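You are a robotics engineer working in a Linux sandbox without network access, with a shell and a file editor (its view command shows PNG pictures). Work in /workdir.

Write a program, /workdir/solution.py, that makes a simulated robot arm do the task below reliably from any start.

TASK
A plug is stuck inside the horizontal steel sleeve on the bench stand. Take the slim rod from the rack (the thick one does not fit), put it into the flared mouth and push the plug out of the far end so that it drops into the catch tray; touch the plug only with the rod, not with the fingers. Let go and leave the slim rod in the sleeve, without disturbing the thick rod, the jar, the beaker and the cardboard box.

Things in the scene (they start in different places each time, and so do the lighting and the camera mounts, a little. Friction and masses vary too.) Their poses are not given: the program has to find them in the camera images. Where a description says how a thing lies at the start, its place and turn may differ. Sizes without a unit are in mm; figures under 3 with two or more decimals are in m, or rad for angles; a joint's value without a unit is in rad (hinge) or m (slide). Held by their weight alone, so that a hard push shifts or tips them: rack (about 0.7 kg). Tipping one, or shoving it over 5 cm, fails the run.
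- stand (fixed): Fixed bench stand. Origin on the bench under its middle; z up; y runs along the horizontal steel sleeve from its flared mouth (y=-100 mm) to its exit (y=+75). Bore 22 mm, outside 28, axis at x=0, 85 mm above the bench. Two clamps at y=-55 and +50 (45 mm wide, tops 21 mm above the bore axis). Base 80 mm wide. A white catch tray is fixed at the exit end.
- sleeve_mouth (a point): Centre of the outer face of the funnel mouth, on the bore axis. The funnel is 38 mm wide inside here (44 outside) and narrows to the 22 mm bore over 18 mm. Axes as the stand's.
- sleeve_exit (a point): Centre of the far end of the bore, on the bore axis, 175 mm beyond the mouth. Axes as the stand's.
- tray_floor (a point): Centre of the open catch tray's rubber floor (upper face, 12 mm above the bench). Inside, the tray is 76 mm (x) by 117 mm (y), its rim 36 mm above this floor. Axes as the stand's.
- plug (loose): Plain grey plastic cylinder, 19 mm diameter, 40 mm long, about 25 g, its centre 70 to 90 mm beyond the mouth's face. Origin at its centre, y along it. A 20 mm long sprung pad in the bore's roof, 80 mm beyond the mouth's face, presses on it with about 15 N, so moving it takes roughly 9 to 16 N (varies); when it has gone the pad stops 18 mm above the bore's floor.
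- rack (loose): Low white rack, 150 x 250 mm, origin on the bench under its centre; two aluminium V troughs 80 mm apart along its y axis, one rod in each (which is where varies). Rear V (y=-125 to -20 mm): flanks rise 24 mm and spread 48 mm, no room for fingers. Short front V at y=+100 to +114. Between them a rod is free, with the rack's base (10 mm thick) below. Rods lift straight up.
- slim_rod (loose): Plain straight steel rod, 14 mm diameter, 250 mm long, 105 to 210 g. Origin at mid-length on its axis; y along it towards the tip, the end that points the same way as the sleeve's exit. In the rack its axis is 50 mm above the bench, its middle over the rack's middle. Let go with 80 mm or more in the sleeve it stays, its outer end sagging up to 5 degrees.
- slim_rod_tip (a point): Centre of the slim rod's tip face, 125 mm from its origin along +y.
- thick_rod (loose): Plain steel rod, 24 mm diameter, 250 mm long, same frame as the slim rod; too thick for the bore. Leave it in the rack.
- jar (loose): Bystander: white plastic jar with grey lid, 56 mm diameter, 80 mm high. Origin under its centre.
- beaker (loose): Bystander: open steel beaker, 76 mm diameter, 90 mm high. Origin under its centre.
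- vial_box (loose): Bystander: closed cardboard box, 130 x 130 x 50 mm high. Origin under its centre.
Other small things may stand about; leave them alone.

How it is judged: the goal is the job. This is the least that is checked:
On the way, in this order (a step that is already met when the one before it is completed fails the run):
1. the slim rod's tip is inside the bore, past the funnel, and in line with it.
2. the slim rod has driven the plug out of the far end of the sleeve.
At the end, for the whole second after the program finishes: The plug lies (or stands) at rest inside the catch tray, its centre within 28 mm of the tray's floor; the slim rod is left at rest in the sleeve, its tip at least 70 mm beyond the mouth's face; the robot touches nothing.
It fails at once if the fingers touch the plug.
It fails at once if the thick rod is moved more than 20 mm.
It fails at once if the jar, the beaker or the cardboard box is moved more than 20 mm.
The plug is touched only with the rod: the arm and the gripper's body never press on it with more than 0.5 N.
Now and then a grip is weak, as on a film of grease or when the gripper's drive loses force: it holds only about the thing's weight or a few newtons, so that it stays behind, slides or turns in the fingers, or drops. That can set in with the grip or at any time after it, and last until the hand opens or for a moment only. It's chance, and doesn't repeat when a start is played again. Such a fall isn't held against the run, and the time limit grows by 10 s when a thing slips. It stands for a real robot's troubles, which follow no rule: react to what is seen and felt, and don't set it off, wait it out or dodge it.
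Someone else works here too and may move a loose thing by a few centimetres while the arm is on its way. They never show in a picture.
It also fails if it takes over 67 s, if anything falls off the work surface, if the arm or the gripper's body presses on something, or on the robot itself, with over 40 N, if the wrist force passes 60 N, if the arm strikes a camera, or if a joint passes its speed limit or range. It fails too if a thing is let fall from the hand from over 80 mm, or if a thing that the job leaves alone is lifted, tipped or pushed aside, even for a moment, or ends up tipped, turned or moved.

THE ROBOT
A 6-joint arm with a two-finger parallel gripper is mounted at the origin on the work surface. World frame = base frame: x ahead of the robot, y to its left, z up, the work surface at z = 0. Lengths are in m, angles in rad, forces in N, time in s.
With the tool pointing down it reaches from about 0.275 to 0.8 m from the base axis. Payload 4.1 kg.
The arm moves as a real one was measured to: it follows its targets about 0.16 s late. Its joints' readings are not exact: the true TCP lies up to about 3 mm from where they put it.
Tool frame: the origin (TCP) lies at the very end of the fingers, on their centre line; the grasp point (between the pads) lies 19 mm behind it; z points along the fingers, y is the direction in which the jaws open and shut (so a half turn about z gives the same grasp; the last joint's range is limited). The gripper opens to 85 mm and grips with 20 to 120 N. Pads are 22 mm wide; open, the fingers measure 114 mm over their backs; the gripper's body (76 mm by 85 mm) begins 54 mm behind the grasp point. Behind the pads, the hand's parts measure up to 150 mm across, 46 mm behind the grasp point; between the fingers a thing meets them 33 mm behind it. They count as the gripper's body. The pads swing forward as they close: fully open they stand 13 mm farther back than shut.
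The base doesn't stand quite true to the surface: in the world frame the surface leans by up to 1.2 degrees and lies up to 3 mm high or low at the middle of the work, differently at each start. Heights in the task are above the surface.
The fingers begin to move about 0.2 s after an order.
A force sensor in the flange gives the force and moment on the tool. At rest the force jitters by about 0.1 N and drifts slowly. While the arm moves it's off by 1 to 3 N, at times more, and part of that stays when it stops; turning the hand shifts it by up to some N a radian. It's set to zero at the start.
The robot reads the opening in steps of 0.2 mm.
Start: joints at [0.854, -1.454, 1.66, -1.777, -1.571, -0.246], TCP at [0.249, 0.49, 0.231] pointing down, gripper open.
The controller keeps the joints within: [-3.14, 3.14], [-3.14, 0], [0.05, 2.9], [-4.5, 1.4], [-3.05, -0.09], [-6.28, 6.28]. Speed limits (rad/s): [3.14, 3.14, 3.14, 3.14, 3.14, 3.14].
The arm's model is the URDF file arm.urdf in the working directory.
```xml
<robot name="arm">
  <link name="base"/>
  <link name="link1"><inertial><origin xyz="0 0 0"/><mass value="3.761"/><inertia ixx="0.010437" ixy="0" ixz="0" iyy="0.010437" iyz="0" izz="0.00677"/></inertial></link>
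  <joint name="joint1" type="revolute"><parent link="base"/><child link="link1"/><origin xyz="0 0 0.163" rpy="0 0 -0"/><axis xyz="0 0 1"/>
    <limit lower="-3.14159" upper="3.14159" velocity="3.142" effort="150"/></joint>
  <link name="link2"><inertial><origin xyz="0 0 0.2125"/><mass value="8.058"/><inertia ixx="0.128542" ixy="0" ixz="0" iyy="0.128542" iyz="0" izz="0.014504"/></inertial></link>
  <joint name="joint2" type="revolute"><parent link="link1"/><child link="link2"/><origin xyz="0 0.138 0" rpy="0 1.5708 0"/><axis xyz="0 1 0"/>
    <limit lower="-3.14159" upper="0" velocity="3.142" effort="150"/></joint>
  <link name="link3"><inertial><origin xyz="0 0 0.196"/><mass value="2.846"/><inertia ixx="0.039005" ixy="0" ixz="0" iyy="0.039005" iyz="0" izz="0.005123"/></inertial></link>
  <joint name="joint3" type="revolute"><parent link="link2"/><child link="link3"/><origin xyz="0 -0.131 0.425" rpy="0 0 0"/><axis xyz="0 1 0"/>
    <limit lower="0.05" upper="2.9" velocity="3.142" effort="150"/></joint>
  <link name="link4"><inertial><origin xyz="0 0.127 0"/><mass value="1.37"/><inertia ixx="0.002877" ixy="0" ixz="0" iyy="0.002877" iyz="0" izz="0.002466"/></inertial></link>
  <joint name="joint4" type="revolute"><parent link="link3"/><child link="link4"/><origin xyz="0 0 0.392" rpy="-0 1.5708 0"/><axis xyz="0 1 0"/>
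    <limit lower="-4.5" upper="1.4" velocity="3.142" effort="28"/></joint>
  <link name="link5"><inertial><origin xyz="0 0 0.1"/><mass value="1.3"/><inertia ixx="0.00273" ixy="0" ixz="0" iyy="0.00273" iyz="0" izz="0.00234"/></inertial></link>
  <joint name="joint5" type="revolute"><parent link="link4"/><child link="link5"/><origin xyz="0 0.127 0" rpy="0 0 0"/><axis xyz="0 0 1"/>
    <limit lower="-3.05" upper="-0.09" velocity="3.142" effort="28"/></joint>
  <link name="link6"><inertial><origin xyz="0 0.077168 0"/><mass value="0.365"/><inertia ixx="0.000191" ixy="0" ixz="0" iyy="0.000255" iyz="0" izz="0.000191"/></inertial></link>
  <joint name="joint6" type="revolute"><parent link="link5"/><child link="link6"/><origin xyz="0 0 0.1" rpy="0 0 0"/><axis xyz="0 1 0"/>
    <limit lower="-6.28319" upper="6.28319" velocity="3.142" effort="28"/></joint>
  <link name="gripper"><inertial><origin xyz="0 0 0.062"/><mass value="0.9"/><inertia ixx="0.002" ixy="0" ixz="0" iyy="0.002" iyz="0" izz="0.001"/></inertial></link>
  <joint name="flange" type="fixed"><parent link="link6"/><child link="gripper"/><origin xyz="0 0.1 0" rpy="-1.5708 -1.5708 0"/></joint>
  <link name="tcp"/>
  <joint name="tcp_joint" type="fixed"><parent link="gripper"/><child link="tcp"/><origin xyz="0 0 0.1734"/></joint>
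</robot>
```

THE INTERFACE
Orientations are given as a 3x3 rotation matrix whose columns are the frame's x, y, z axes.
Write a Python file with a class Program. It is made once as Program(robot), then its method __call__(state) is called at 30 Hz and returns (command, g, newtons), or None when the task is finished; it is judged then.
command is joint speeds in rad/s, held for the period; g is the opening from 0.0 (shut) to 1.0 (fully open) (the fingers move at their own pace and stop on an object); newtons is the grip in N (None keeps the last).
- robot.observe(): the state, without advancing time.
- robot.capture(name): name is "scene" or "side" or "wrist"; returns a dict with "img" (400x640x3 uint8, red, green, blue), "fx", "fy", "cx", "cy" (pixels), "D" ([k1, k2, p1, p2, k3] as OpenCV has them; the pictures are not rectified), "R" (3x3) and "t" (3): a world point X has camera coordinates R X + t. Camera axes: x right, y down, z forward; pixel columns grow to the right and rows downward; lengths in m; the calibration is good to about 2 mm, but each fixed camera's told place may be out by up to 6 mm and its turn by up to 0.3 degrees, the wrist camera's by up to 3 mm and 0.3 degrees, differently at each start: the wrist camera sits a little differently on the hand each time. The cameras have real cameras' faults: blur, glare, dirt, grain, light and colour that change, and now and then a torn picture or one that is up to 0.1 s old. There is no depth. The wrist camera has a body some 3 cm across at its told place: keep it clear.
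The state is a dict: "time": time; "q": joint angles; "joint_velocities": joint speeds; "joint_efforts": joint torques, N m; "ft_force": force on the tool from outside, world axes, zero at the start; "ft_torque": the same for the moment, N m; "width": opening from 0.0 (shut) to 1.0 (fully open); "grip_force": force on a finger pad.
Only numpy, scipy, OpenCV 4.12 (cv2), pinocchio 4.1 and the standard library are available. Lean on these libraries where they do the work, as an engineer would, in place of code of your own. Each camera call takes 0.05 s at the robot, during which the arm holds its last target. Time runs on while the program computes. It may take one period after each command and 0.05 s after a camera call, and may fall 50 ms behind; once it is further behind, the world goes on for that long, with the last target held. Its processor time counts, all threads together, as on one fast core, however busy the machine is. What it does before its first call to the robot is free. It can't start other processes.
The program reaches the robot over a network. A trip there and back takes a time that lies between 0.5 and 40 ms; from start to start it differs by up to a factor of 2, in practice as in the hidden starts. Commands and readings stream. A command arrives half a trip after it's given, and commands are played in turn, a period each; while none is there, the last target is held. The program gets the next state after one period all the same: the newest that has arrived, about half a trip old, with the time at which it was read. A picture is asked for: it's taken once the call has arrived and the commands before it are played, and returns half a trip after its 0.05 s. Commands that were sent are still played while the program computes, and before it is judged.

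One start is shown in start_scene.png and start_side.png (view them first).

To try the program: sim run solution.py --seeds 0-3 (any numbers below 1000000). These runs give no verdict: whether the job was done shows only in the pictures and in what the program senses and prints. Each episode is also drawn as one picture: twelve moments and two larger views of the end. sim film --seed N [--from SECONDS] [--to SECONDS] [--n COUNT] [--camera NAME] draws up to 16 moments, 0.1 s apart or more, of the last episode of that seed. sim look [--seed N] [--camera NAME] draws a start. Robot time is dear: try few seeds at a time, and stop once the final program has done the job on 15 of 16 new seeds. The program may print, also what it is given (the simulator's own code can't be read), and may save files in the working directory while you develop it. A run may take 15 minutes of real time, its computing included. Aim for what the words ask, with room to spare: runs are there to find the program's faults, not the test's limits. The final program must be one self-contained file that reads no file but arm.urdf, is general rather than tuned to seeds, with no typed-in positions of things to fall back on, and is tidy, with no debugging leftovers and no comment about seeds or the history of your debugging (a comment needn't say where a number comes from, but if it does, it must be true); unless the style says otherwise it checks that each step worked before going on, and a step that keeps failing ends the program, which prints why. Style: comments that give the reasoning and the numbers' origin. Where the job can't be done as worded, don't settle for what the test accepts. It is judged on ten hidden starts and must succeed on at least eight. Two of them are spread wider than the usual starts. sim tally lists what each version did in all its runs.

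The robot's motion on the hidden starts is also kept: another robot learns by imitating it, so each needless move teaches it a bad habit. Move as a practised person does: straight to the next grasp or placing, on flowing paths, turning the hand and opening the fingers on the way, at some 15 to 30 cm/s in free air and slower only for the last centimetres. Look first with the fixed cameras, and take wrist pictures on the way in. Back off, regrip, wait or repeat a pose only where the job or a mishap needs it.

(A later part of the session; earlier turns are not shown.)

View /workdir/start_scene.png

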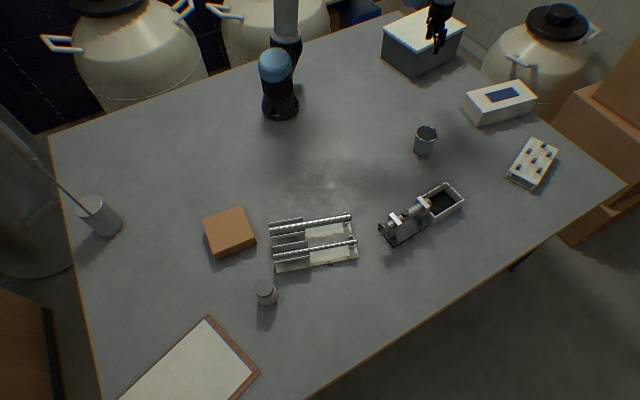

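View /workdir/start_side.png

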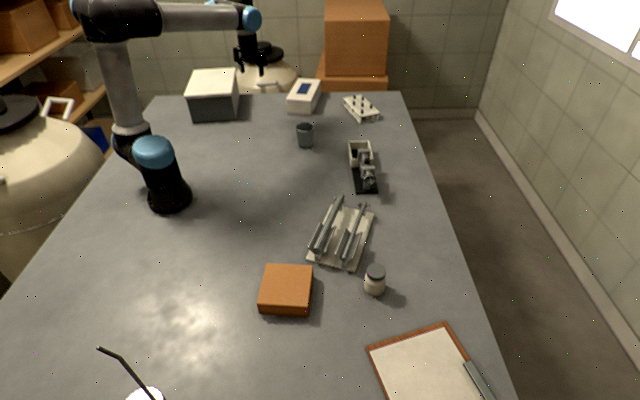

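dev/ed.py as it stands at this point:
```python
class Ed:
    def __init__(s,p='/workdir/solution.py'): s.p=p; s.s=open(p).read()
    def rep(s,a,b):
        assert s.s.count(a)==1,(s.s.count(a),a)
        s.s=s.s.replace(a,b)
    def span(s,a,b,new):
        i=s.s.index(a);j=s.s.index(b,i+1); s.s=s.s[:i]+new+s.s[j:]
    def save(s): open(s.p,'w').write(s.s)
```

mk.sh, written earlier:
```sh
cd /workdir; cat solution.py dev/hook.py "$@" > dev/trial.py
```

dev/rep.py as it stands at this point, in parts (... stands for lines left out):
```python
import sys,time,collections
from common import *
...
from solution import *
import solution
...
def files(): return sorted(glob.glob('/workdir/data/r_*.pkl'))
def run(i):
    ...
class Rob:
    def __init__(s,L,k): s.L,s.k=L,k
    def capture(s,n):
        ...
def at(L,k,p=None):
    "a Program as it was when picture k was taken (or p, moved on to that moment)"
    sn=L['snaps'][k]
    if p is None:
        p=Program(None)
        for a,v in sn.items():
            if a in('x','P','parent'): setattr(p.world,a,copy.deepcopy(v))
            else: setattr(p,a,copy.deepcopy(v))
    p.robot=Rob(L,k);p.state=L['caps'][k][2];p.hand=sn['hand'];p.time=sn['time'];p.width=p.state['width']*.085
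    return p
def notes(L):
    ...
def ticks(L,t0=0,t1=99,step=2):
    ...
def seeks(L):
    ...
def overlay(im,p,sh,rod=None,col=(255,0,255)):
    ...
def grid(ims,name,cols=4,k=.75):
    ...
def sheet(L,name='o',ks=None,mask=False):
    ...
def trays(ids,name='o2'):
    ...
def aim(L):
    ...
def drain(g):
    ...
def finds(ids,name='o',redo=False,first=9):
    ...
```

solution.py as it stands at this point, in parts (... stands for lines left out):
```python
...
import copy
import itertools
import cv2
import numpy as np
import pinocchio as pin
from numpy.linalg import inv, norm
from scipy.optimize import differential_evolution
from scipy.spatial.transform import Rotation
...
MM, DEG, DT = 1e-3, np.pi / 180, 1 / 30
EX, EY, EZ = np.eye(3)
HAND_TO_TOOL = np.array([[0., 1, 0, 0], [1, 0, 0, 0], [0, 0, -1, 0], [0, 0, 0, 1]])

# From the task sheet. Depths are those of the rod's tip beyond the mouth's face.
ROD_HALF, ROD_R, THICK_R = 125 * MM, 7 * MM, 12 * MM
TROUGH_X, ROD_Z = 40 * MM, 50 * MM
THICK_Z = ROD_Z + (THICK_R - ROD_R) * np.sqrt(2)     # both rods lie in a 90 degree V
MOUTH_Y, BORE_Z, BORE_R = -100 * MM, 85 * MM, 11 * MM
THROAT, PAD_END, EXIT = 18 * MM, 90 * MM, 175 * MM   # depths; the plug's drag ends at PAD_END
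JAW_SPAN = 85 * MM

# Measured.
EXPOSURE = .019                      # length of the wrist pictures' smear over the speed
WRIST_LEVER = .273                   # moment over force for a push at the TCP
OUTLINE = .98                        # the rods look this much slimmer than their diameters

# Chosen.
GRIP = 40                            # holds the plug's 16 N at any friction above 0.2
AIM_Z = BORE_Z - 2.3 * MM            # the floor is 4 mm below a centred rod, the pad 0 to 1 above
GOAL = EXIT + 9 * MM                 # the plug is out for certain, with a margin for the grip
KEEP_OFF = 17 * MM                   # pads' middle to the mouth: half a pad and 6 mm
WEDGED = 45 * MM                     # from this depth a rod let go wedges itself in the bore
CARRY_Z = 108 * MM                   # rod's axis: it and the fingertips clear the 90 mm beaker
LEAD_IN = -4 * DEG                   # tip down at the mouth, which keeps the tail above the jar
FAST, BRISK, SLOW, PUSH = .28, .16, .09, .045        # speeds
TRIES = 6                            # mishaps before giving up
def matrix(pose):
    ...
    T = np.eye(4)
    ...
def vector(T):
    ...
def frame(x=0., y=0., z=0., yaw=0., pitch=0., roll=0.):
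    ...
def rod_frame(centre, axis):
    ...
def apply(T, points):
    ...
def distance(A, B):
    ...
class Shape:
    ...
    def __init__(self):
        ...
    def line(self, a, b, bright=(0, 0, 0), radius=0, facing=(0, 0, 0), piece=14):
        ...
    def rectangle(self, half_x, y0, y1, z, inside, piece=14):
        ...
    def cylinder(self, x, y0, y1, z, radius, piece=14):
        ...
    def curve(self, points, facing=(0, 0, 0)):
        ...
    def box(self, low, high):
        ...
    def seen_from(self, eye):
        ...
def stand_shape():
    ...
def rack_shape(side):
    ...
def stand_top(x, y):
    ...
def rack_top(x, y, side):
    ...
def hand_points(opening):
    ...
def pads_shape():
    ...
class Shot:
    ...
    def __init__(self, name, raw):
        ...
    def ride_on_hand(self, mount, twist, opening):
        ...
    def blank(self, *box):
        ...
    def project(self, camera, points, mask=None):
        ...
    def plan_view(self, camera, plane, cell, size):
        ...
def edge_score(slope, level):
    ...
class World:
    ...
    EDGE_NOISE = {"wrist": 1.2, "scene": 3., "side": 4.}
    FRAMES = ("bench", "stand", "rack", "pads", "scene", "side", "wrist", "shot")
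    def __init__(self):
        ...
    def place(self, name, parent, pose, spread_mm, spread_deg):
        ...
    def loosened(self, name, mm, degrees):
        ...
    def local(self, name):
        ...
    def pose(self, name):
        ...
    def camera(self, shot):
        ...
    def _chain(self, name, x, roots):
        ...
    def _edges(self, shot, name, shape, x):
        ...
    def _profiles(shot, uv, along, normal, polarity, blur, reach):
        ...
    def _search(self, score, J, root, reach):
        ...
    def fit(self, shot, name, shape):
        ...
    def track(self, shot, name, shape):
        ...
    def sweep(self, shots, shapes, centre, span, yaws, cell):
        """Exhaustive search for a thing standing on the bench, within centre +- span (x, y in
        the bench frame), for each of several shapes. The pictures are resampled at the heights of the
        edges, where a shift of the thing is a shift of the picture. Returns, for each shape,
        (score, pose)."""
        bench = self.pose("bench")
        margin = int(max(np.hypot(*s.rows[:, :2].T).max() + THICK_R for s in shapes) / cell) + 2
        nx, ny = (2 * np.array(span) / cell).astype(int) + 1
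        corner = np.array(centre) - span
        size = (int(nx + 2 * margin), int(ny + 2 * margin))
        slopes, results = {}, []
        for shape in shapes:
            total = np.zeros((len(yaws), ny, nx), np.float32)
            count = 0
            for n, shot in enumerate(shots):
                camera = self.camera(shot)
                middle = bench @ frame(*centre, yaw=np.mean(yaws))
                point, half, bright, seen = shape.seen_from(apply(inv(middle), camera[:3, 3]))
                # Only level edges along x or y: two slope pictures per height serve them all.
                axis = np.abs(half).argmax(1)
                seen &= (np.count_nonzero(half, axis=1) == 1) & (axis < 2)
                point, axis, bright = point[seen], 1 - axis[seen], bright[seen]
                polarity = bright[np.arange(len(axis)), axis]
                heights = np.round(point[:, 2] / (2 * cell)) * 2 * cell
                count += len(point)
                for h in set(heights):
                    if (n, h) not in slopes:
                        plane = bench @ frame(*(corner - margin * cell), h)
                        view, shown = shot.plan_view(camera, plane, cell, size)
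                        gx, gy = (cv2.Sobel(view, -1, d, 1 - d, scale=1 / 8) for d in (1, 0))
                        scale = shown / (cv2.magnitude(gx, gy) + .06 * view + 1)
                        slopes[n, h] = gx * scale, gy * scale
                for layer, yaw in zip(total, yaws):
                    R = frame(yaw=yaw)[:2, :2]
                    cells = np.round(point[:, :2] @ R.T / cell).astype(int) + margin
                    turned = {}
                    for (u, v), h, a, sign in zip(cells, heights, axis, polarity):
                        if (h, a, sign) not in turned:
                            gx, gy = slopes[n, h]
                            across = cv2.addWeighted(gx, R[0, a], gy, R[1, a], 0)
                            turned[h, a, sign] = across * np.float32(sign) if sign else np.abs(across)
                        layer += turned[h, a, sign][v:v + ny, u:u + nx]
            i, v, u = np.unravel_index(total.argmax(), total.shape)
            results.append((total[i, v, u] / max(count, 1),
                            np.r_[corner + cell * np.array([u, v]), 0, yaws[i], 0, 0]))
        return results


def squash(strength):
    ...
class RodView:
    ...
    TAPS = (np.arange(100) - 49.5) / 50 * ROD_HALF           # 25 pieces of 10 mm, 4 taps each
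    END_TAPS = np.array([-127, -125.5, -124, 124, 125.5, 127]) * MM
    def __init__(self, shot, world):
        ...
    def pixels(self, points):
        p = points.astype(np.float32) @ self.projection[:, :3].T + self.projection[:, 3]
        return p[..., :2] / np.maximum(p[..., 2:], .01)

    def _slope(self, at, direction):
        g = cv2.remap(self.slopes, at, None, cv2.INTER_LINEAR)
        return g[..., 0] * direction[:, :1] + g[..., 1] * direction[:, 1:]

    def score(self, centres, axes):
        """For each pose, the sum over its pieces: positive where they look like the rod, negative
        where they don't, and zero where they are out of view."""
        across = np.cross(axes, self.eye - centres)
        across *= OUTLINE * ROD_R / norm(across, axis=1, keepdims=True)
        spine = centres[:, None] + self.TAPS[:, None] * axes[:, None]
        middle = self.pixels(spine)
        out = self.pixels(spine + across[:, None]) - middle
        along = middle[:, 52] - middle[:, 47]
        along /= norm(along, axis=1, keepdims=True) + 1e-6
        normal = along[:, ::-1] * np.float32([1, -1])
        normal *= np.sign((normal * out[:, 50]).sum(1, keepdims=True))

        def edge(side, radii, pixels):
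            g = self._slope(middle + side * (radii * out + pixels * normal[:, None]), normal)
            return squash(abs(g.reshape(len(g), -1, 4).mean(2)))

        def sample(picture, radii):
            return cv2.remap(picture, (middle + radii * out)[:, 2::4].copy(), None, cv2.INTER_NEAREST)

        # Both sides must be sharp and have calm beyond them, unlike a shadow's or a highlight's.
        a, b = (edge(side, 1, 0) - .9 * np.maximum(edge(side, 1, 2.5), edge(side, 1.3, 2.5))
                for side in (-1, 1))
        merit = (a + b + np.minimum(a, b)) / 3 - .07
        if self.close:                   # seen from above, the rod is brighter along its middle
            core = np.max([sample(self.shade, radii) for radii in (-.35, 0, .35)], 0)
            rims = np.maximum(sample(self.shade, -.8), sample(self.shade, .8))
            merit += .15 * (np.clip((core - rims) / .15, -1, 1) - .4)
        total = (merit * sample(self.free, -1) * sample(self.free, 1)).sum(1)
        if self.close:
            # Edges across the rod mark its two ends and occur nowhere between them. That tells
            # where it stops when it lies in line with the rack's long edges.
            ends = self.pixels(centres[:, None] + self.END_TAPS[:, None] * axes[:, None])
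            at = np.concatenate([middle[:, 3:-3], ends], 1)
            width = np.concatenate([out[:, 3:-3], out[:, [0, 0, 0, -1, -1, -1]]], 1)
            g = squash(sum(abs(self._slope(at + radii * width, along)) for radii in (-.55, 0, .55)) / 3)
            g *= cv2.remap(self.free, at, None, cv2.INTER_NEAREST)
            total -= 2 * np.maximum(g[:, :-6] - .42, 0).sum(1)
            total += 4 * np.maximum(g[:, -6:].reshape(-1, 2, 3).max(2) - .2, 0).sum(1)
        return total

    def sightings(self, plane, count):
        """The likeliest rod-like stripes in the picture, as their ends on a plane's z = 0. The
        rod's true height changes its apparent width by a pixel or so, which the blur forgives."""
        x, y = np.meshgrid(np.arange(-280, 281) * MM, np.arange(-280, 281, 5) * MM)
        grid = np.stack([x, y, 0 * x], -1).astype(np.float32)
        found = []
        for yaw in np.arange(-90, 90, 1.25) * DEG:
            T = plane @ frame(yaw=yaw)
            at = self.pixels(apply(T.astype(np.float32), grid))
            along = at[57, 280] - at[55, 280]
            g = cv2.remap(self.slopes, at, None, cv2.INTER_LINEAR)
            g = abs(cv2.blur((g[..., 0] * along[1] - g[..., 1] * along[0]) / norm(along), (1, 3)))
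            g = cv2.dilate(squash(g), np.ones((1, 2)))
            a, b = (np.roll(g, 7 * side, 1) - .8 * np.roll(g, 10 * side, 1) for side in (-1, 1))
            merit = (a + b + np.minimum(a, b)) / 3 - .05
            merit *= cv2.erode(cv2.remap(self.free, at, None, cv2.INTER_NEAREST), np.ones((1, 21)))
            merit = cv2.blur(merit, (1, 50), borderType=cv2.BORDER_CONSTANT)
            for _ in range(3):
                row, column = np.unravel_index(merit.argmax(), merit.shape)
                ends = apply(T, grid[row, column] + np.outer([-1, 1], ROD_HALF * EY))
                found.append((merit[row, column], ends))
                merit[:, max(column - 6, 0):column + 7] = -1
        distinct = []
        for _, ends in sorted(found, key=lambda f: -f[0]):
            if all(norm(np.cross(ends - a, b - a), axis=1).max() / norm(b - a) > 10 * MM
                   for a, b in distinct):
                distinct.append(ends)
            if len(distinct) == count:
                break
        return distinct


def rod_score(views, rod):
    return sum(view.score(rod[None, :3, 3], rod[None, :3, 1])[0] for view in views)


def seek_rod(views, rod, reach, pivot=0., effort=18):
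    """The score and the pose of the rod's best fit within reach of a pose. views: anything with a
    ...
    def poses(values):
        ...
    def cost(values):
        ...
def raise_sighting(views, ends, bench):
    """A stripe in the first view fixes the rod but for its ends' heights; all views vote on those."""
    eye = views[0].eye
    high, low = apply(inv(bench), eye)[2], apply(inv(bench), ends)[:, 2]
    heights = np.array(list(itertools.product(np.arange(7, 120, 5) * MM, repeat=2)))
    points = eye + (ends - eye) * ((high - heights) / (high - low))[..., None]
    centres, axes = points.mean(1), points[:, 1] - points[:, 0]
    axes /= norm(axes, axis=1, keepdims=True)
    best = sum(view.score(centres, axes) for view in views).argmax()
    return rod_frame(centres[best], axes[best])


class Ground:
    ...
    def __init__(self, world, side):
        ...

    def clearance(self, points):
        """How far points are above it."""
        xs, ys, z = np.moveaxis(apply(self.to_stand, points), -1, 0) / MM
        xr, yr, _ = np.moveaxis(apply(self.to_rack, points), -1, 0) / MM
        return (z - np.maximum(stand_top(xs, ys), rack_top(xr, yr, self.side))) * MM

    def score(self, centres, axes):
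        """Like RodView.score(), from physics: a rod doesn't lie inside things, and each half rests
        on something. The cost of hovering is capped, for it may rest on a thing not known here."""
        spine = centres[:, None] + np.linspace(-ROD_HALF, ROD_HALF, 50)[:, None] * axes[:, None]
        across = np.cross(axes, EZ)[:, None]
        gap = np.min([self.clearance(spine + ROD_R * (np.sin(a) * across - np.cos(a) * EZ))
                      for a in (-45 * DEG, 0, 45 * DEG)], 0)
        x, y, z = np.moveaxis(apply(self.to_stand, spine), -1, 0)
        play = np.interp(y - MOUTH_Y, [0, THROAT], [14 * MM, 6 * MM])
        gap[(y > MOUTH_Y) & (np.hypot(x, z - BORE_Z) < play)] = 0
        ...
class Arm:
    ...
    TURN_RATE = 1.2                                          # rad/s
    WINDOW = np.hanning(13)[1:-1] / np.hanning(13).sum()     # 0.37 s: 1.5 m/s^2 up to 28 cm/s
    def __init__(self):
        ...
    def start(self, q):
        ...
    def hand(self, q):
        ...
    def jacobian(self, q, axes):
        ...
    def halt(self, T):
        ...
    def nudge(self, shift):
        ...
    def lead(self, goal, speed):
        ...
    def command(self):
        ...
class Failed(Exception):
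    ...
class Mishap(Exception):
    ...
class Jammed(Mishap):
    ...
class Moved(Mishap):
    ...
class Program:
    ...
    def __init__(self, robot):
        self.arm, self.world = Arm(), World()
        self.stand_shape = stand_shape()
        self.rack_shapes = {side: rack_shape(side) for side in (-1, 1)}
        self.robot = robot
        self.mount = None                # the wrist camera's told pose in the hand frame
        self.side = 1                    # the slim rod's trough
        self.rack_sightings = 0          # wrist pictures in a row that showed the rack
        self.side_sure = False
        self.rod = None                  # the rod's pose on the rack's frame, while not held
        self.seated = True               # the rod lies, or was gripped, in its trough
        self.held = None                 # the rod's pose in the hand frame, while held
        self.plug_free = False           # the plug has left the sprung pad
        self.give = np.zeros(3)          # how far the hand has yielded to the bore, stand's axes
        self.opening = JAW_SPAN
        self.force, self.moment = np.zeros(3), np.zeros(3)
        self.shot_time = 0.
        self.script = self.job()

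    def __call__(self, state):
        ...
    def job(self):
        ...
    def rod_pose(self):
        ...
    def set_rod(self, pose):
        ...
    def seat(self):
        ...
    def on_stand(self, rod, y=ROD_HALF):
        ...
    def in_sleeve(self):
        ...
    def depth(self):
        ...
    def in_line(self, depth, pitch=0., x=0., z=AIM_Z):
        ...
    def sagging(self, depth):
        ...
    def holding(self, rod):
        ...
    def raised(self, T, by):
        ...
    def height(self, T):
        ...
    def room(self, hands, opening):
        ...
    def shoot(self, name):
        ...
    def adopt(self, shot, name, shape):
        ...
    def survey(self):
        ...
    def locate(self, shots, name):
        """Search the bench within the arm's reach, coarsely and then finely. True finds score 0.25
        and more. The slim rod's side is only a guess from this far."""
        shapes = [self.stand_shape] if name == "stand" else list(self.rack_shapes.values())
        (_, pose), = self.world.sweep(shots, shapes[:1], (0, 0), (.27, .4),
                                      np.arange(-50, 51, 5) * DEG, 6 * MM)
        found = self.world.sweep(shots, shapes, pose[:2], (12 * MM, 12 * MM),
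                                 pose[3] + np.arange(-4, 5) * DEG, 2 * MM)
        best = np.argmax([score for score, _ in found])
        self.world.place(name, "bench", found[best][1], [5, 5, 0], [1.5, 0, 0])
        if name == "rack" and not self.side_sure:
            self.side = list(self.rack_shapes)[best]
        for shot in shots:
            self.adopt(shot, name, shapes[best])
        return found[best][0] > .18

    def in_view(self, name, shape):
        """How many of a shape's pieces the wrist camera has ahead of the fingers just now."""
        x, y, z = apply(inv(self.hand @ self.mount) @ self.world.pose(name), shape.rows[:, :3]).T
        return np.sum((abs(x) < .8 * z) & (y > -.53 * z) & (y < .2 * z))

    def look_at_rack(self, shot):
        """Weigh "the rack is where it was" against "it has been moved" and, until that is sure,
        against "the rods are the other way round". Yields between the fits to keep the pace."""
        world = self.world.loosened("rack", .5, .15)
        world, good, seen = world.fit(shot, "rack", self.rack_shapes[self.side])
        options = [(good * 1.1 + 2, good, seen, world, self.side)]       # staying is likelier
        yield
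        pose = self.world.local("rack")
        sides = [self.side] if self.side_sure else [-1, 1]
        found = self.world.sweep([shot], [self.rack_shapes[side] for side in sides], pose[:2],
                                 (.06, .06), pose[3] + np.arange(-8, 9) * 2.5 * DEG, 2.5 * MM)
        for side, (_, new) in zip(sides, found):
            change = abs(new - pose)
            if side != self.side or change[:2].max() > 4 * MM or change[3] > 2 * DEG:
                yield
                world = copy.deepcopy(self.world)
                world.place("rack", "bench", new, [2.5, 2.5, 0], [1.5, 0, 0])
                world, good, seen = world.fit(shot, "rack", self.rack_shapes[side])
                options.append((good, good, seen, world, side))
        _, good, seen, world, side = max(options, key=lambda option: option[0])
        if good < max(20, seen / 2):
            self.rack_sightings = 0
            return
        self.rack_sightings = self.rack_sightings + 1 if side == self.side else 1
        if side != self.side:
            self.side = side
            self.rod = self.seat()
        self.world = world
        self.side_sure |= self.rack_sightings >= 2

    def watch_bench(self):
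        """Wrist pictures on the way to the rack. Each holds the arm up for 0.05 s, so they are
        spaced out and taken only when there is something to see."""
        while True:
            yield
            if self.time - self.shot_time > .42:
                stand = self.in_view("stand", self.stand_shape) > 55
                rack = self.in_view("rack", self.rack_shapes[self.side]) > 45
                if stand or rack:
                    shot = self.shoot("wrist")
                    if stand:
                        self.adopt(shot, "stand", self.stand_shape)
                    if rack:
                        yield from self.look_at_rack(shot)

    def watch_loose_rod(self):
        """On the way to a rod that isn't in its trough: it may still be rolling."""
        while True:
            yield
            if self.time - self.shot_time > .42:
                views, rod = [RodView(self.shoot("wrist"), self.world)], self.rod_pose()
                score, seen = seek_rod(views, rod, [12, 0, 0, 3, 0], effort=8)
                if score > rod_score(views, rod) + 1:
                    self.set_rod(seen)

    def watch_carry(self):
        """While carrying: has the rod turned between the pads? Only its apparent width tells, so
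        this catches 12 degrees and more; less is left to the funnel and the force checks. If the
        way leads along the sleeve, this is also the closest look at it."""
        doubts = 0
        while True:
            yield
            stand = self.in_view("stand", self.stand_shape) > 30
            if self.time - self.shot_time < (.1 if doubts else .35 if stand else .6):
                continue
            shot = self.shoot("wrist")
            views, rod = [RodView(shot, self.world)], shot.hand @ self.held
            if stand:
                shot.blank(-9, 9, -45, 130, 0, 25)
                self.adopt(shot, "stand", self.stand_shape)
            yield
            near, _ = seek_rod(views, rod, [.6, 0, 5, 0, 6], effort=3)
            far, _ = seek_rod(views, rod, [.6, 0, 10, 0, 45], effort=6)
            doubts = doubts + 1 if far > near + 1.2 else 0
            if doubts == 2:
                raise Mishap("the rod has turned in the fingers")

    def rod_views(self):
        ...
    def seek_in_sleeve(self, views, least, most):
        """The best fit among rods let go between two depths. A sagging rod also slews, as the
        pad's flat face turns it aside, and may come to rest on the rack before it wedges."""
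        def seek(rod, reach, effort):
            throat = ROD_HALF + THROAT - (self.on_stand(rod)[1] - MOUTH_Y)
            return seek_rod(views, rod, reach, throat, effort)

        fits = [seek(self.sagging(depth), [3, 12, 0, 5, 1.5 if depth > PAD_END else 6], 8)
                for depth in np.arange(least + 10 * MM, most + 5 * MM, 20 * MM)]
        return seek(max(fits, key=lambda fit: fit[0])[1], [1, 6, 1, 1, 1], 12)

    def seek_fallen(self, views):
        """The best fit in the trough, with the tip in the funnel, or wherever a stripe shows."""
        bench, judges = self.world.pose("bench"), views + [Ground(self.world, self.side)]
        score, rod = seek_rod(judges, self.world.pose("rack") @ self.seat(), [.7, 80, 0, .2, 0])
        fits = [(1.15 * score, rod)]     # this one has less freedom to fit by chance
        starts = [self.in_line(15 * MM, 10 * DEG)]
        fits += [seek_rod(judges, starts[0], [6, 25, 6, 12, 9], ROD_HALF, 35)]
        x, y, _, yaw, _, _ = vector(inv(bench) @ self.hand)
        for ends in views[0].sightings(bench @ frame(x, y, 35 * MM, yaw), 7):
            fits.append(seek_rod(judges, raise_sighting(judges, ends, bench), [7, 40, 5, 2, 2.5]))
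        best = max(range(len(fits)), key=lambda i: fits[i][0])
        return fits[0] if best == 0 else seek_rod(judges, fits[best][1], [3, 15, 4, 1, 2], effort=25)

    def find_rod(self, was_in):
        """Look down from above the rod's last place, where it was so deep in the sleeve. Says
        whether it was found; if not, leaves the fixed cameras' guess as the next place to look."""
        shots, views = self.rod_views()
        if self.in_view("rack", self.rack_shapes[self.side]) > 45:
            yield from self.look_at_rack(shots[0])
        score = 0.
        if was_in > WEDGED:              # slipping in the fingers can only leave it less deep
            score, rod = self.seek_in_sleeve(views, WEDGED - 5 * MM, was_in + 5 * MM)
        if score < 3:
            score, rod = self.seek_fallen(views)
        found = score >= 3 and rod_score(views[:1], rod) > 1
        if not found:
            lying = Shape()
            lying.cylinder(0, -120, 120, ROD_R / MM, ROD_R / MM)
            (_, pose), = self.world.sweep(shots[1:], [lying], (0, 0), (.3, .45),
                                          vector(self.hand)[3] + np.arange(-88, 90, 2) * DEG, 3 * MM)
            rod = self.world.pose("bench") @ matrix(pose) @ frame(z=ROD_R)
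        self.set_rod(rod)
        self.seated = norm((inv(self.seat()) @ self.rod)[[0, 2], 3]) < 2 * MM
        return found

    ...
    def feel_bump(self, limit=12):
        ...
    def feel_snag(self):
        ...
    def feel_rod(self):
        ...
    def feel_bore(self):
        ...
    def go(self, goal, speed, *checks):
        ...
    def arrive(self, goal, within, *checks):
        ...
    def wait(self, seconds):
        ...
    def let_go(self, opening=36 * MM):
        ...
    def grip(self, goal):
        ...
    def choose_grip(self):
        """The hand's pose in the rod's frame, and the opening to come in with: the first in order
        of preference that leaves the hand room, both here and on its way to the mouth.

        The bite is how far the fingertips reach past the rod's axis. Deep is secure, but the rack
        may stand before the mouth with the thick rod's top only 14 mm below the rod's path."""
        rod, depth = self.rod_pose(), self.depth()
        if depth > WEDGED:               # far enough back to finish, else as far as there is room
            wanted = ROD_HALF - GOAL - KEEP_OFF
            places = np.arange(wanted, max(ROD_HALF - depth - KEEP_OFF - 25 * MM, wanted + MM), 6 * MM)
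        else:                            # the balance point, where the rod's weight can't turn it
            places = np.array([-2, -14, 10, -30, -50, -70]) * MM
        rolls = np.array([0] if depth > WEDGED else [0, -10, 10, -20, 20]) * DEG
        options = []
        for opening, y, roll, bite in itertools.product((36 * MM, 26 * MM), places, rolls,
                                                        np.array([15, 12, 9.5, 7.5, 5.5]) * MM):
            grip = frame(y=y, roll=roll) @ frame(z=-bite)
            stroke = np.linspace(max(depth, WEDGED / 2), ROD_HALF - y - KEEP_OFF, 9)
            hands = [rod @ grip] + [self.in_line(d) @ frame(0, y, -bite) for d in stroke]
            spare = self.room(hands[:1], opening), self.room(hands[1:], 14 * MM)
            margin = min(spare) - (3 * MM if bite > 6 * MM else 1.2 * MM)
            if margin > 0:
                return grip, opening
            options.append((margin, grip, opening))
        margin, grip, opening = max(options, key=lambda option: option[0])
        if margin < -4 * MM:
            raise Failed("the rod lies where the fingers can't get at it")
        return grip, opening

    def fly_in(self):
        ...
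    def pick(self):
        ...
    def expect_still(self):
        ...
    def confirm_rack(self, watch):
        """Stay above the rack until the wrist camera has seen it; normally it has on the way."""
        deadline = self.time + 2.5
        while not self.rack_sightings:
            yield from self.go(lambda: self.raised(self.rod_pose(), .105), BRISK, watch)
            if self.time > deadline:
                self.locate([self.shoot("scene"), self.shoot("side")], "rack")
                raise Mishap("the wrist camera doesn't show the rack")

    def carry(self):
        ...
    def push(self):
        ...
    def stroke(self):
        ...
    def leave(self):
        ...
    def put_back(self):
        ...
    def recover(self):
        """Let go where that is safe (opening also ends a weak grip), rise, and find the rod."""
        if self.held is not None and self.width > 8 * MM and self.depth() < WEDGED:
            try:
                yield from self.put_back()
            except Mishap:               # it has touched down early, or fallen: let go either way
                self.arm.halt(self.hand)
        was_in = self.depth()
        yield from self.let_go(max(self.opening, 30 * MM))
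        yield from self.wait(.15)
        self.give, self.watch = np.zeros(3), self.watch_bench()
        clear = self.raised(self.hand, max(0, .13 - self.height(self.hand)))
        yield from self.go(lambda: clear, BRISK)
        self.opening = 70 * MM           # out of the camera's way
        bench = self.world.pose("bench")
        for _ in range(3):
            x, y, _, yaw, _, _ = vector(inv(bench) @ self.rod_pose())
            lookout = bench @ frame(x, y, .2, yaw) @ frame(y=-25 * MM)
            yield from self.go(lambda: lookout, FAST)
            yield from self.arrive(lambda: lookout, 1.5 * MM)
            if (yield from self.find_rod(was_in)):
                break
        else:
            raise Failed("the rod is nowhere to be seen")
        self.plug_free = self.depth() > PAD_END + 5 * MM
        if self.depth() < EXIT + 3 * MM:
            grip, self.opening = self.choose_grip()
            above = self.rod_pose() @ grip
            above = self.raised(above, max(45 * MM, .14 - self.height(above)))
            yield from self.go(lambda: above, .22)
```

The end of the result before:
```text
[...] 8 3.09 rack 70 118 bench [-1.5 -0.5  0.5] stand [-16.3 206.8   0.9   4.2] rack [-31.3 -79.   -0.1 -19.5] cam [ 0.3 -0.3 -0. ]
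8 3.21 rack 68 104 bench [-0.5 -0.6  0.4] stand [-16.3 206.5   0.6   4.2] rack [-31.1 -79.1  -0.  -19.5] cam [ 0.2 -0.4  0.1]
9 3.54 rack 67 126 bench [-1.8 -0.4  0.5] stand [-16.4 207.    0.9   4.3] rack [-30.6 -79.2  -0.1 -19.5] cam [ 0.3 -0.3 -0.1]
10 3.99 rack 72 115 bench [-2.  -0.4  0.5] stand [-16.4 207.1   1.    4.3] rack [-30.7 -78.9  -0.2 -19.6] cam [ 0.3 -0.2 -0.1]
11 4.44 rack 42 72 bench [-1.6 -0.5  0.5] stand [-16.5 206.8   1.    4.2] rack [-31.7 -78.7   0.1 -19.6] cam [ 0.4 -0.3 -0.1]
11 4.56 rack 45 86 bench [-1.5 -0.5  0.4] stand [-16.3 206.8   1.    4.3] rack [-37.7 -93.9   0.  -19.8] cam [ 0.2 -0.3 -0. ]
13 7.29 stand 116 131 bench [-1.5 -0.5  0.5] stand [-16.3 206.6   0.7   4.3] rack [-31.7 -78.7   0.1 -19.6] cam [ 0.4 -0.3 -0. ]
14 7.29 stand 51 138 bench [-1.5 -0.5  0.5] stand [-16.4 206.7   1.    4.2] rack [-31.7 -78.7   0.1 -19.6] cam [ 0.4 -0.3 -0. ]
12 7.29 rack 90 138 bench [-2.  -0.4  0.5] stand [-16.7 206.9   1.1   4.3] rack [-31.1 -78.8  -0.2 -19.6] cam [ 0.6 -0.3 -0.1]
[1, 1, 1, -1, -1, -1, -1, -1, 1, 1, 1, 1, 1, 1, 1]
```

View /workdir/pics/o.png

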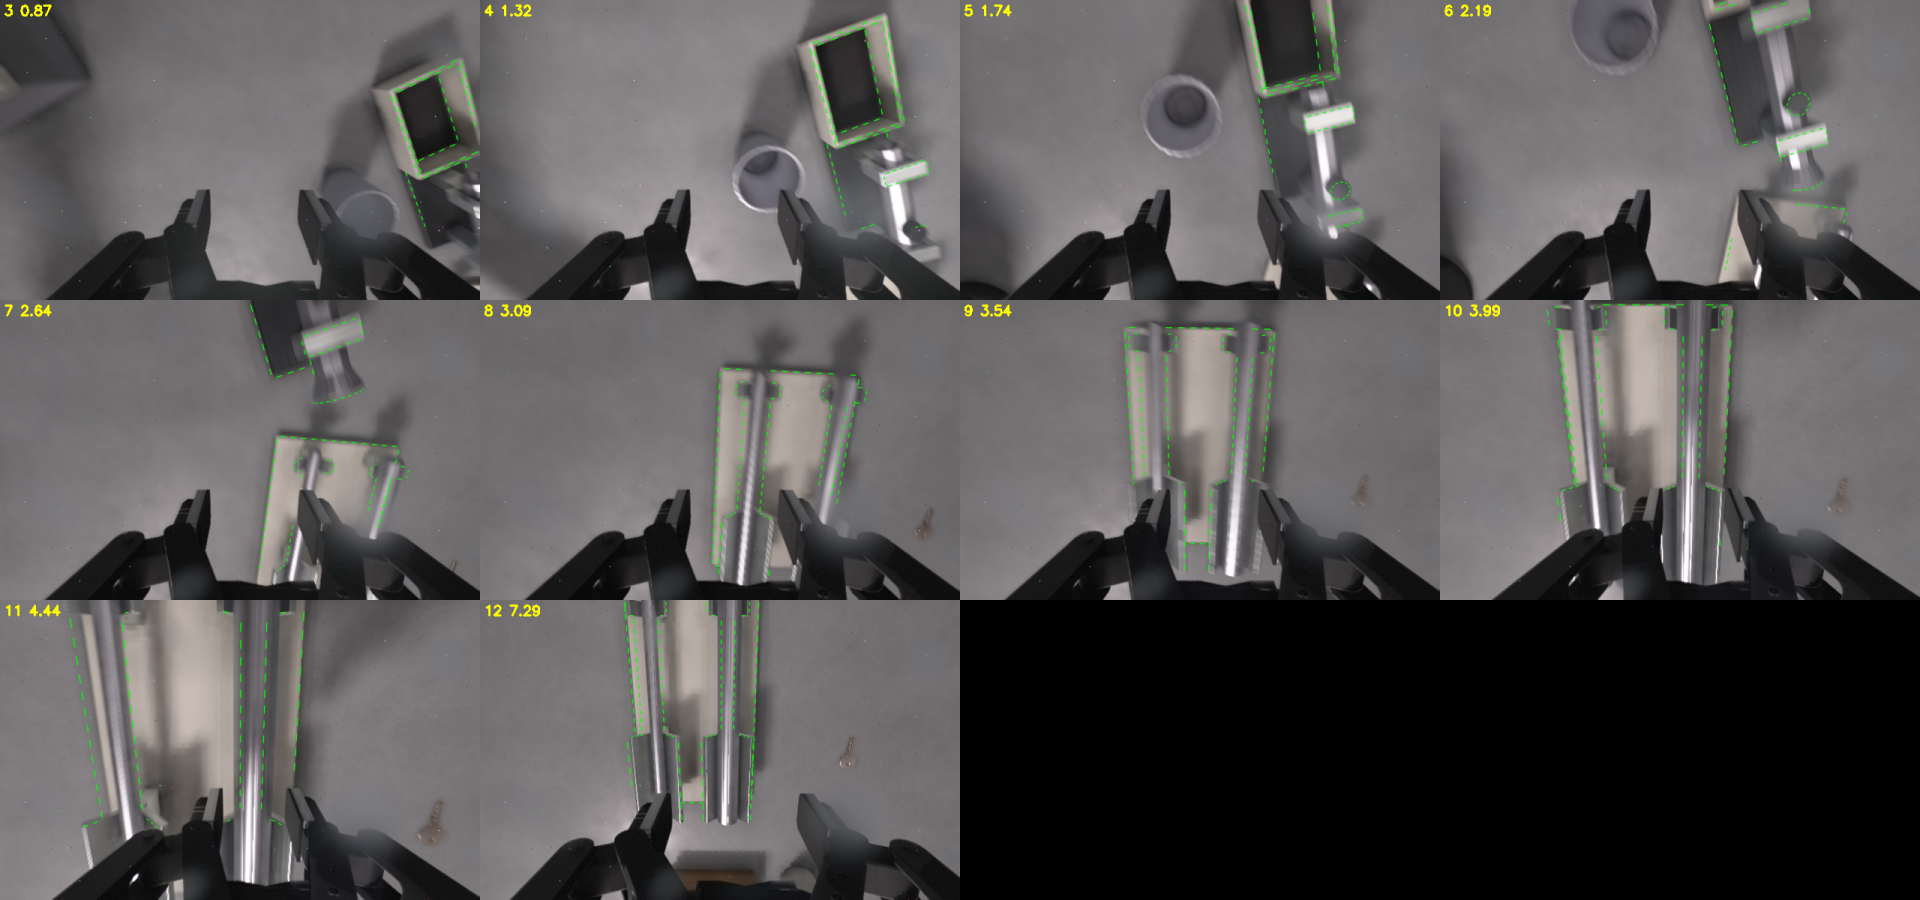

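```bash
cd /workdir/dev; python3 - <<'E'
from ed import *
e=Ed()
e.rep('''    def score(self, centres, axes):
        """For each pose, the sum over its pieces: positive where they look like the rod, negative
        where they don't, and zero where they are out of view."""
        across = np.cross(axes, self.eye - centres)
        across *= OUTLINE * ROD_R''','''    def score(self, centres, axes, radius=ROD_R):
        """For each pose, the sum over its pieces: positive where they look like the rod, negative
        where they don't, and zero where they are out of view."""
        across = np.cross(axes, self.eye - centres)
        across *= OUTLINE * radius''')
e.rep('''    def sightings(''','''    def slim_side(self, rack):
        """Evidence, signed like the side, for which trough of the rack holds the slim rod."""
        def best(side, z, radius):
            centres = apply(rack, np.array([(side * TROUGH_X + dx * MM / 2, 0, z) for dx in range(-4, 5)]))
            return self.score(centres, np.tile(rack[:3, 1], (len(centres), 1)), radius).max()

        return sum(side * (best(side, ROD_Z, ROD_R) - best(side, THICK_Z, THICK_R)) for side in (-1, 1))

    def sightings(''')
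e.span('    def look_at_rack','    def watch_bench','''    def look_at_rack(self, shot):
        """Weigh "the rack is where it was" against "it has been moved", then vote on which rod is
        the slim one. Yields between the fits to keep the pace."""
        shape = self.rack_shapes[self.side]
        world, good, seen = self.world.track(shot, "rack", shape)
        yield
        (_, pose), = self.world.sweep([shot], [shape], world.local("rack")[:2], (.06, .06),
                                      world.local("rack")[3] + np.arange(-8, 9) * 2.5 * DEG, 2.5 * MM)
        change = abs(pose - world.local("rack"))
        if change[:2].max() > 5 * MM or change[3] > 3 * DEG:
            yield
            moved = copy.deepcopy(self.world)
            moved.place("rack", "bench", pose, [3, 3, 0], [1.5, 0, 0])
            moved = moved.fit(shot, "rack", shape)
            # Half of the pieces can agree by chance, so only the excess over that counts.
            if moved[1] - moved[2] / 2 > max(good - seen / 2, 0) + 3:
                world, good, seen = moved
        self.rack_seen = good >= max(20, seen / 2)
        if self.rack_seen:
            self.world = world
            self.side_votes += RodView(shot, world).slim_side(world.pose("rack")) if self.seated else 0
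            if self.side_votes * self.side < 0:
                self.side = -self.side
                self.rod = self.seat()

''')
e.rep('''        self.rack_sightings = 0          # wrist pictures in a row that showed the rack
        self.side_sure = False
''','''        self.side_votes = 0.             # evidence for it, signed like it
        self.rack_seen = False           # the last wrist picture of the rack agreed with the estimate
''')
e.rep('''        if name == "rack" and not self.side_sure:
            self.side = list(self.rack_shapes)[best]
''','''        if name == "rack" and not self.side_votes:
            self.side = list(self.rack_shapes)[best]
            self.side_votes = .5 * self.side
''')
e.rep('''            self.adopt(shot, name, shapes[best])
''','''            self.adopt(shot, name, shapes[best])
        self.world = self.world.loosened(name, 3, .7)        # glare biases such distant edges
''')
e.rep("while not self.rack_sightings:","while not self.rack_seen or abs(self.side_votes) < 2:")
e.rep("if sign else np.abs(across)","if sign else np.abs(across) - unsigned[n, h]")
e.rep("slopes[n, h] = gx * scale, gy * scale\n","slopes[n, h] = gx * scale, gy * scale\n                        unsigned[n, h] = shown * np.float32(.2)\n")
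e.rep("slopes, results = {}, []","slopes, unsigned, results = {}, {}, []")
e.save()
E
sed -i 's/side_sure/side_votes rack_seen/' hook.py
cat > t10.py <<'E'
from rep import *
from multiprocessing import Pool
def replay(L,shift=None,kshift=None,log=None):
    p=Program(None);at(L,0,p);p.survey();end=[s['n'] for n,s in L['marks'] if n in('carry','recover')][0];ks=[k for k in range(3,end) if L['caps'][k][0]=='wrist']
    for k in ks:
        at(L,k,p)
        if kshift is not None and k==ks[kshift]: p.world.x[p.world.slot['rack']]+=shift
        st=p.in_view('stand',p.stand_shape)>55;rk=p.in_view('rack',p.rack_shapes[p.side])>45;sh=p.shoot('wrist')
        if st:p.adopt(sh,'stand',p.stand_shape)
        v=p.side_votes
        if rk:
            drain(p.look_at_rack(sh))
            if log is not None: log.append(round(float(p.side_votes-v),1) if p.rack_seen else None)
        if kshift is not None and k==ks[kshift] and log is not None: log.append(p.world.local('rack'))
    return p
def one(i):
    L=run(i);log=[];p=replay(L,log=log);r=p.world.local('rack');out='%s side %d %s '%(L['name'],p.side,log);g=np.random.default_rng(i)
    for ks in(-4,-3,-2,-1):
        a=g.uniform(0,6.3);d=g.uniform(.015,.045);l=[];q=replay(L,np.array([d*np.cos(a),d*np.sin(a),0,g.uniform(-.15,.15),0,0]),ks,l)
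        e=[x for x in l if isinstance(x,np.ndarray)][0]-r;out+=' %.0f>%.0f'%(norm(e[:2])*1e3,norm((q.world.local('rack')-r)[:2])*1e3)+('' if q.side==p.side else 'SIDE')
    return out
if __name__=='__main__':
    for o in Pool(4).map(one,range(int(sys.argv[1]),len(files()))): print(o)
E
OMP_NUM_THREADS=1 python3 t10.py 0
```

```text
782423 side 1 [4.9, 14.6, 12.3, 12.3, 12.1]  2>0 0>0 0>0 9>9
474853 side 1 [-0.2, 11.5, 11.2, 7.1]  2>0 2>0 0>0 0>0
312733 side -1 [-12.1, -15.3, -17.4, -5.2, -12.6]  1>0 0>0 1>0 0>0
856160 side -1 [-8.3, -9.6, -9.1, -10.8]  0>0 1>0 0>0 21>21
153557 side -1 [-9.5, -12.2, -11.7, -9.4]  28>0 1>0 0>0 25>25
098629 side 1 [11.7, 8.9, 17.0, 11.5]  2>0 1>0 3>3 0>0
237144 side -1 [-2.8, -2.9, -9.3, -8.5, -9.9]  1>0 0>0 0>0 15>15
876393 side 1 [3.3, 11.5, 9.3, 7.2]  0>0 0>1 7>7 25>25
305052 side -1 [-5.8, -7.2, -4.9, -1.1, -6.9, -9.0]  1>0 0>0 0>0 8>8
635686 side -1 [-2.5, -3.8, -12.9, -11.6, -12.9]  1>0 0>0 0>0 12>12
983776 side 1 [7.8, 9.7, 17.2, 11.4]  2>0 0>0 0>0 0>0
644844 side -1 [-2.1, -6.6, -1.5, -9.7, -4.3]  1>0 19>0 18>17 17>17
161391 side 1 [4.2, 4.0, 10.4, 8.3]  1>0 0>0 0>0 33>33
916557 side 1 [4.9, 6.8, 12.8, 12.7]  40>0 2>0 0>0 0>0
506873 side -1 [-6.4, -11.8, -14.6, -15.9]  2>0 0>0 0>0 16>16
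737417 side -1 [-6.2, -7.2, -17.2, -11.7]  41>0 1>0 0>0 0>0
```

```bash
cd /workdir/dev; python3 - <<'E'
from ed import *
e=Ed()
e.span('    def seek_fallen','    def find_rod','''    def seek_fallen(self, views):
        """The best fit in the trough, with the tip in the funnel, or wherever a stripe shows. Fits
        in the trough and flat on the bench have less freedom to match by chance, so get a bonus."""
        bench, judges = self.world.pose("bench"), views + [Ground(self.world, self.side)]
        x, y, _, yaw, _, _ = vector(inv(bench) @ self.hand)
        exact = [seek_rod(judges, self.world.pose("rack") @ self.seat(), [.7, 80, 0, .2, 0], effort=10)]
        free = [seek_rod(judges, self.in_line(15 * MM, 10 * DEG), [6, 25, 6, 12, 9], ROD_HALF, 30)]
        for ends in views[0].sightings(bench @ frame(x, y, 35 * MM, yaw), 7):
            flat, slanting = raise_sighting(judges, ends, bench)
            exact.append(seek_rod(judges, flat, [7, 40, 0, 2, 0], effort=12))
            free.append(seek_rod(judges, slanting, [7, 40, 5, 2, 2.5], effort=12))
        score, rod = best_of(exact)
        return best_of([(1.15 * score + 1, rod), seek_rod(judges, best_of(free)[1], [3, 15, 4, 1, 2])])

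''')
e.rep('''def rod_score(''','''def best_of(options):
    return max(options, key=lambda option: option[0])


def rod_score(''')
e.rep("max(fits, key=lambda fit: fit[0])[1]","best_of(fits)[1]")
e.rep("max(options, key=lambda option: option[0])\n        if margin","best_of(options)\n        if margin")
e.rep('''    """A stripe in the first view fixes the rod but for its ends' heights; all views vote on those."""''','''    """A stripe in the first view fixes the rod but for its ends' heights. Returns the pose flat on
    the bench, and the one that all views like best."""''')
e.rep("return rod_frame(centres[best], axes[best])","return rod_frame(centres[0], axes[0]), rod_frame(centres[best], axes[best])")
e.rep("found = score >= 3 and rod_score(views[:1], rod) > 1","found = score >= 3 and rod_score(views[:1], rod) > .5")
e.span('    def watch_loose_rod','    def watch_carry','''    def watch_loose_rod(self):
        """On the way to a rod that isn't in its trough: it may still be rolling."""
        while True:
            yield
            if self.time - self.shot_time > .42:
                views, rod = [RodView(self.shoot("wrist"), self.world)], self.rod_pose()
                yield
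                here, _ = seek_rod(views, rod, [2, 0, 0, 1, 0], effort=3)
                there, seen = seek_rod(views, rod, [20, 0, 0, 4, 0], effort=8)
                if there > here + 1.5:
                    self.set_rod(seen)

''')
e.rep('''            margin = min(spare) - (3 * MM if bite > 6 * MM else 1.2 * MM)
''','''            radius = norm(hands[0][:2, 3])
            margin = min(*spare, REACH[1] - radius, radius - REACH[0])
            margin -= 3 * MM if bite > 6 * MM else 1.2 * MM
''')
e.rep("JAW_SPAN = 85 * MM\n","JAW_SPAN, REACH = 85 * MM, (.275, .8)\n")
e.rep('''            lookout = bench @ frame(x, y, .2, yaw) @ frame(y=-25 * MM)
''','''            lookout = bench @ frame(x, y, .21, yaw) @ frame(y=-10 * MM)
            radius = norm(lookout[:2, 3])
            lookout[:2, 3] *= np.clip(radius, REACH[0] + .05, REACH[1] - .05) / radius
''')
e.save()
E
sed -i 's/            else: setattr(p,a,copy.deepcopy(v))/            else: setattr(p,a,copy.deepcopy(v))/' rep.py
OMP_NUM_THREADS=1 python3 -c "
from rep import *
for n in '153557 098629 237144 876393 305052 635686 983776 161391 916557 506873 737417'.split():
    L=run(n);k=[s['n'] for m,s in L['marks'] if m=='find_rod'][0];p=at(L,k);p.side_votes=50*p.side;t=time.time();ok=drain(p.find_rod(p.depth()));print(n,ok,p.seated,'%.0f'%(p.depth()*1e3),(vector(inv(p.world.pose('bench'))@p.rod_pose())*U)[:5],'%.1f'%(time.time()-t))
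" > t.txt 2>&1 &
sh mk.sh; cd ..; sim run dev/trial.py --seeds 20-27 | grep -v -e drawn -e printed; wait; cd dev; cat t.txt; python3 -c "
from rep import *
for i in range(-8,0):
    L=run(i);aim(L);print('   rack moved',(L['snaps'][-1]['x']-L['snaps'][3]['x'])[12:16]*U[:4],'min grip in hand',min(t[0]['grip_force'] for t in L['ticks'] if t[5]==0 and t[0]['width']<.155))
trays(range(-8,0))"
```

View /workdir/pics/o2.png

```text
seed 20: ran (16.36 s, 0.31 s of it while the program computed)
  peaks (forces smoothed over 0.04 s; joint_speed as a share of its limit): {'wrist_N': 7.38, 'joint_speed': 0.26}
    Done at 13.4 s: the rod's tip is past the sleeve's exit.
    981419 pick@3.3 carry@5.0 stroke@6.8 stroke@10.9 leave@12.4
seed 21: ran (15.62 s, 0.29 s of it while the program computed)
  peaks (forces smoothed over 0.04 s; joint_speed as a share of its limit): {'wrist_N': 6.92, 'joint_speed': 0.24}
    Done at 12.6 s: the rod's tip is past the sleeve's exit.
    670739 pick@3.4 carry@5.1 stroke@6.0 stroke@10.1 leave@11.6
seed 22: ran (16.49 s, 0.33 s of it while the program computed)
  peaks (forces smoothed over 0.04 s; joint_speed as a share of its limit): {'wrist_N': 7.57, 'joint_speed': 0.22}
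    Done at 13.5 s: the rod's tip is past the sleeve's exit.
    949686 pick@2.9 carry@4.7 stroke@6.9 stroke@11.0 leave@12.5
seed 23: ran (15.92 s, 0.33 s of it while the program computed)
  peaks (forces smoothed over 0.04 s; joint_speed as a share of its limit): {'wrist_N': 6.77, 'joint_speed': 0.26}
    Done at 12.9 s: the rod's tip is past the sleeve's exit.
    645565 pick@2.7 carry@4.4 stroke@6.3 stroke@10.4 leave@11.9
seed 24: ran (16.42 s, 0.35 s of it while the program computed)
  peaks (forces smoothed over 0.04 s; joint_speed as a share of its limit): {'wrist_N': 8.83, 'joint_speed': 0.28}
    Done at 13.4 s: the rod's tip is past the sleeve's exit.
    279274 pick@3.0 carry@4.8 stroke@6.7 stroke@10.9 leave@12.4
seed 25: ran (17.36 s, 0.33 s of it while the program computed)
  peaks (forces smoothed over 0.04 s; joint_speed as a share of its limit): {'wrist_N': 5.79, 'joint_speed': 0.34}
    Done at 14.4 s: the rod's tip is past the sleeve's exit.
    622805 pick@3.5 carry@5.3 stroke@6.3 stroke@10.3 stroke@12.5 leave@13.4
seed 26: ran (16.62 s, 0.37 s of it while the program computed)
  peaks (forces smoothed over 0.04 s; joint_speed as a share of its limit): {'wrist_N': 7.73, 'joint_speed': 0.22}
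    Done at 13.7 s: the rod's tip is past the sleeve's exit.
    184391 pick@3.6 carry@5.3 stroke@7.0 stroke@11.1 leave@12.6
seed 27: ran (16.66 s, 0.38 s of it while the program computed)
  peaks (forces smoothed over 0.04 s; joint_speed as a share of its limit): {'wrist_N': 7.48, 'joint_speed': 0.24}
    Done at 13.6 s: the rod's tip is past the sleeve's exit.
    603865 pick@2.7 carry@4.5 stroke@7.0 stroke@11.1 leave@12.6
8 run
153557 True True 0 [-22.5 -39.4  51.3  11.7  -1.1] 6.6
098629 True False 0 [ 61.1 -47.7   7.   -3.8  -0. ] 6.9
237144 True False 0 [  50.2 -232.3   14.7   -8.2    3.4] 6.0
876393 True False 40 [ 34.9 -52.5  56.6  -3.6  13.2] 0.7
305052 False False 0 [  72.  -147.     7.    -8.1    0. ] 7.0
635686 True False 0 [48.7 17.5  6.9  7.6  0. ] 6.5
983776 True False 0 [ 80.6 -58.8   7.   -6.5  -0. ] 6.8
161391 True False 49 [-20.8  47.9  62.8  -5.8  13.7] 0.5
916557 True True 0 [ -54.  -140.9   50.8   12.    -1.8] 6.8
506873 True False 0 [ 324.3 -141.4    7.    18.6    0. ] 6.7
737417 True False 0 [-169.5   42.6    7.   -24.4    0. ] 5.7
981419 true mouth [ 2.1  0.8 -1.2] pad [ 2.   0.8 -1.3] yaw 0.1 max give [0. 0. 0.] [(115, 133), (47, 51), (33, 33)]
   rack moved [-2.7  2.9 -0.6 -0.3] min grip in hand 20.884963860735297
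949686 true mouth [ 0.7  2.  -0.6] pad [ 0.8  2.  -0.6] yaw -0.0 max give [0. 0. 0.] [(119, 133), (30, 32)]
   rack moved [ 2.  -0.7 -0.4 -0.6] min grip in hand 21.424827575683594
645565 true mouth [ 2.6  2.4 -0.7] pad [ 2.4  2.4 -1.1] yaw 0.2 max give [0. 0. 0.] [(121, 133), (33, 33)]
   rack moved [ 2.8  0.3 -0.4 -0.5] min grip in hand 20.213678854051977
670739 true mouth [-0.4  0.7 -0.5] pad [-0.4  0.7 -0.5] yaw -0.0 max give [0. 0. 0.] [(122, 133), (29, 31)]
   rack moved [ 0.8  5.1 -0.5 -0.7] min grip in hand 20.13731673359871
279274 true mouth [ 6.5  1.3 -5.4] pad [ 6.3  1.3 -5.5] yaw 0.1 max give [3.3 0.  0.2] [(116, 139), (30, 36)]
   rack moved [-0.5  2.1 -0.5 -0.9] min grip in hand 19.4756318628788
622805 true mouth [ 0.9  0.5 -2. ] pad [ 0.7  0.5 -1.9] yaw 0.2 max give [0. 0. 0.] [(119, 133), (33, 35), (35, 36)]
   rack moved [-2.3  1.5 -0.7 -0.6] min grip in hand 16.01360633969307
184391 true mouth [ 3.  -0.5 -3.8] pad [ 2.5 -0.5 -3.7] yaw 0.3 max give [0. 0. 0.] [(121, 133), (46, 51), (35, 36)]
   rack moved [-1.8  1.6 -1.  -0.2] min grip in hand 20.531876777213043
603865 true mouth [ 1.2 -0.4 -1.4] pad [ 1.3 -0.4 -1.3] yaw -0.1 max give [0. 0. 0.] [(117, 133), (33, 34)]
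   rack moved [-2.8 -1.2  0.6 -0.5] min grip in hand 20.078340210020542
```

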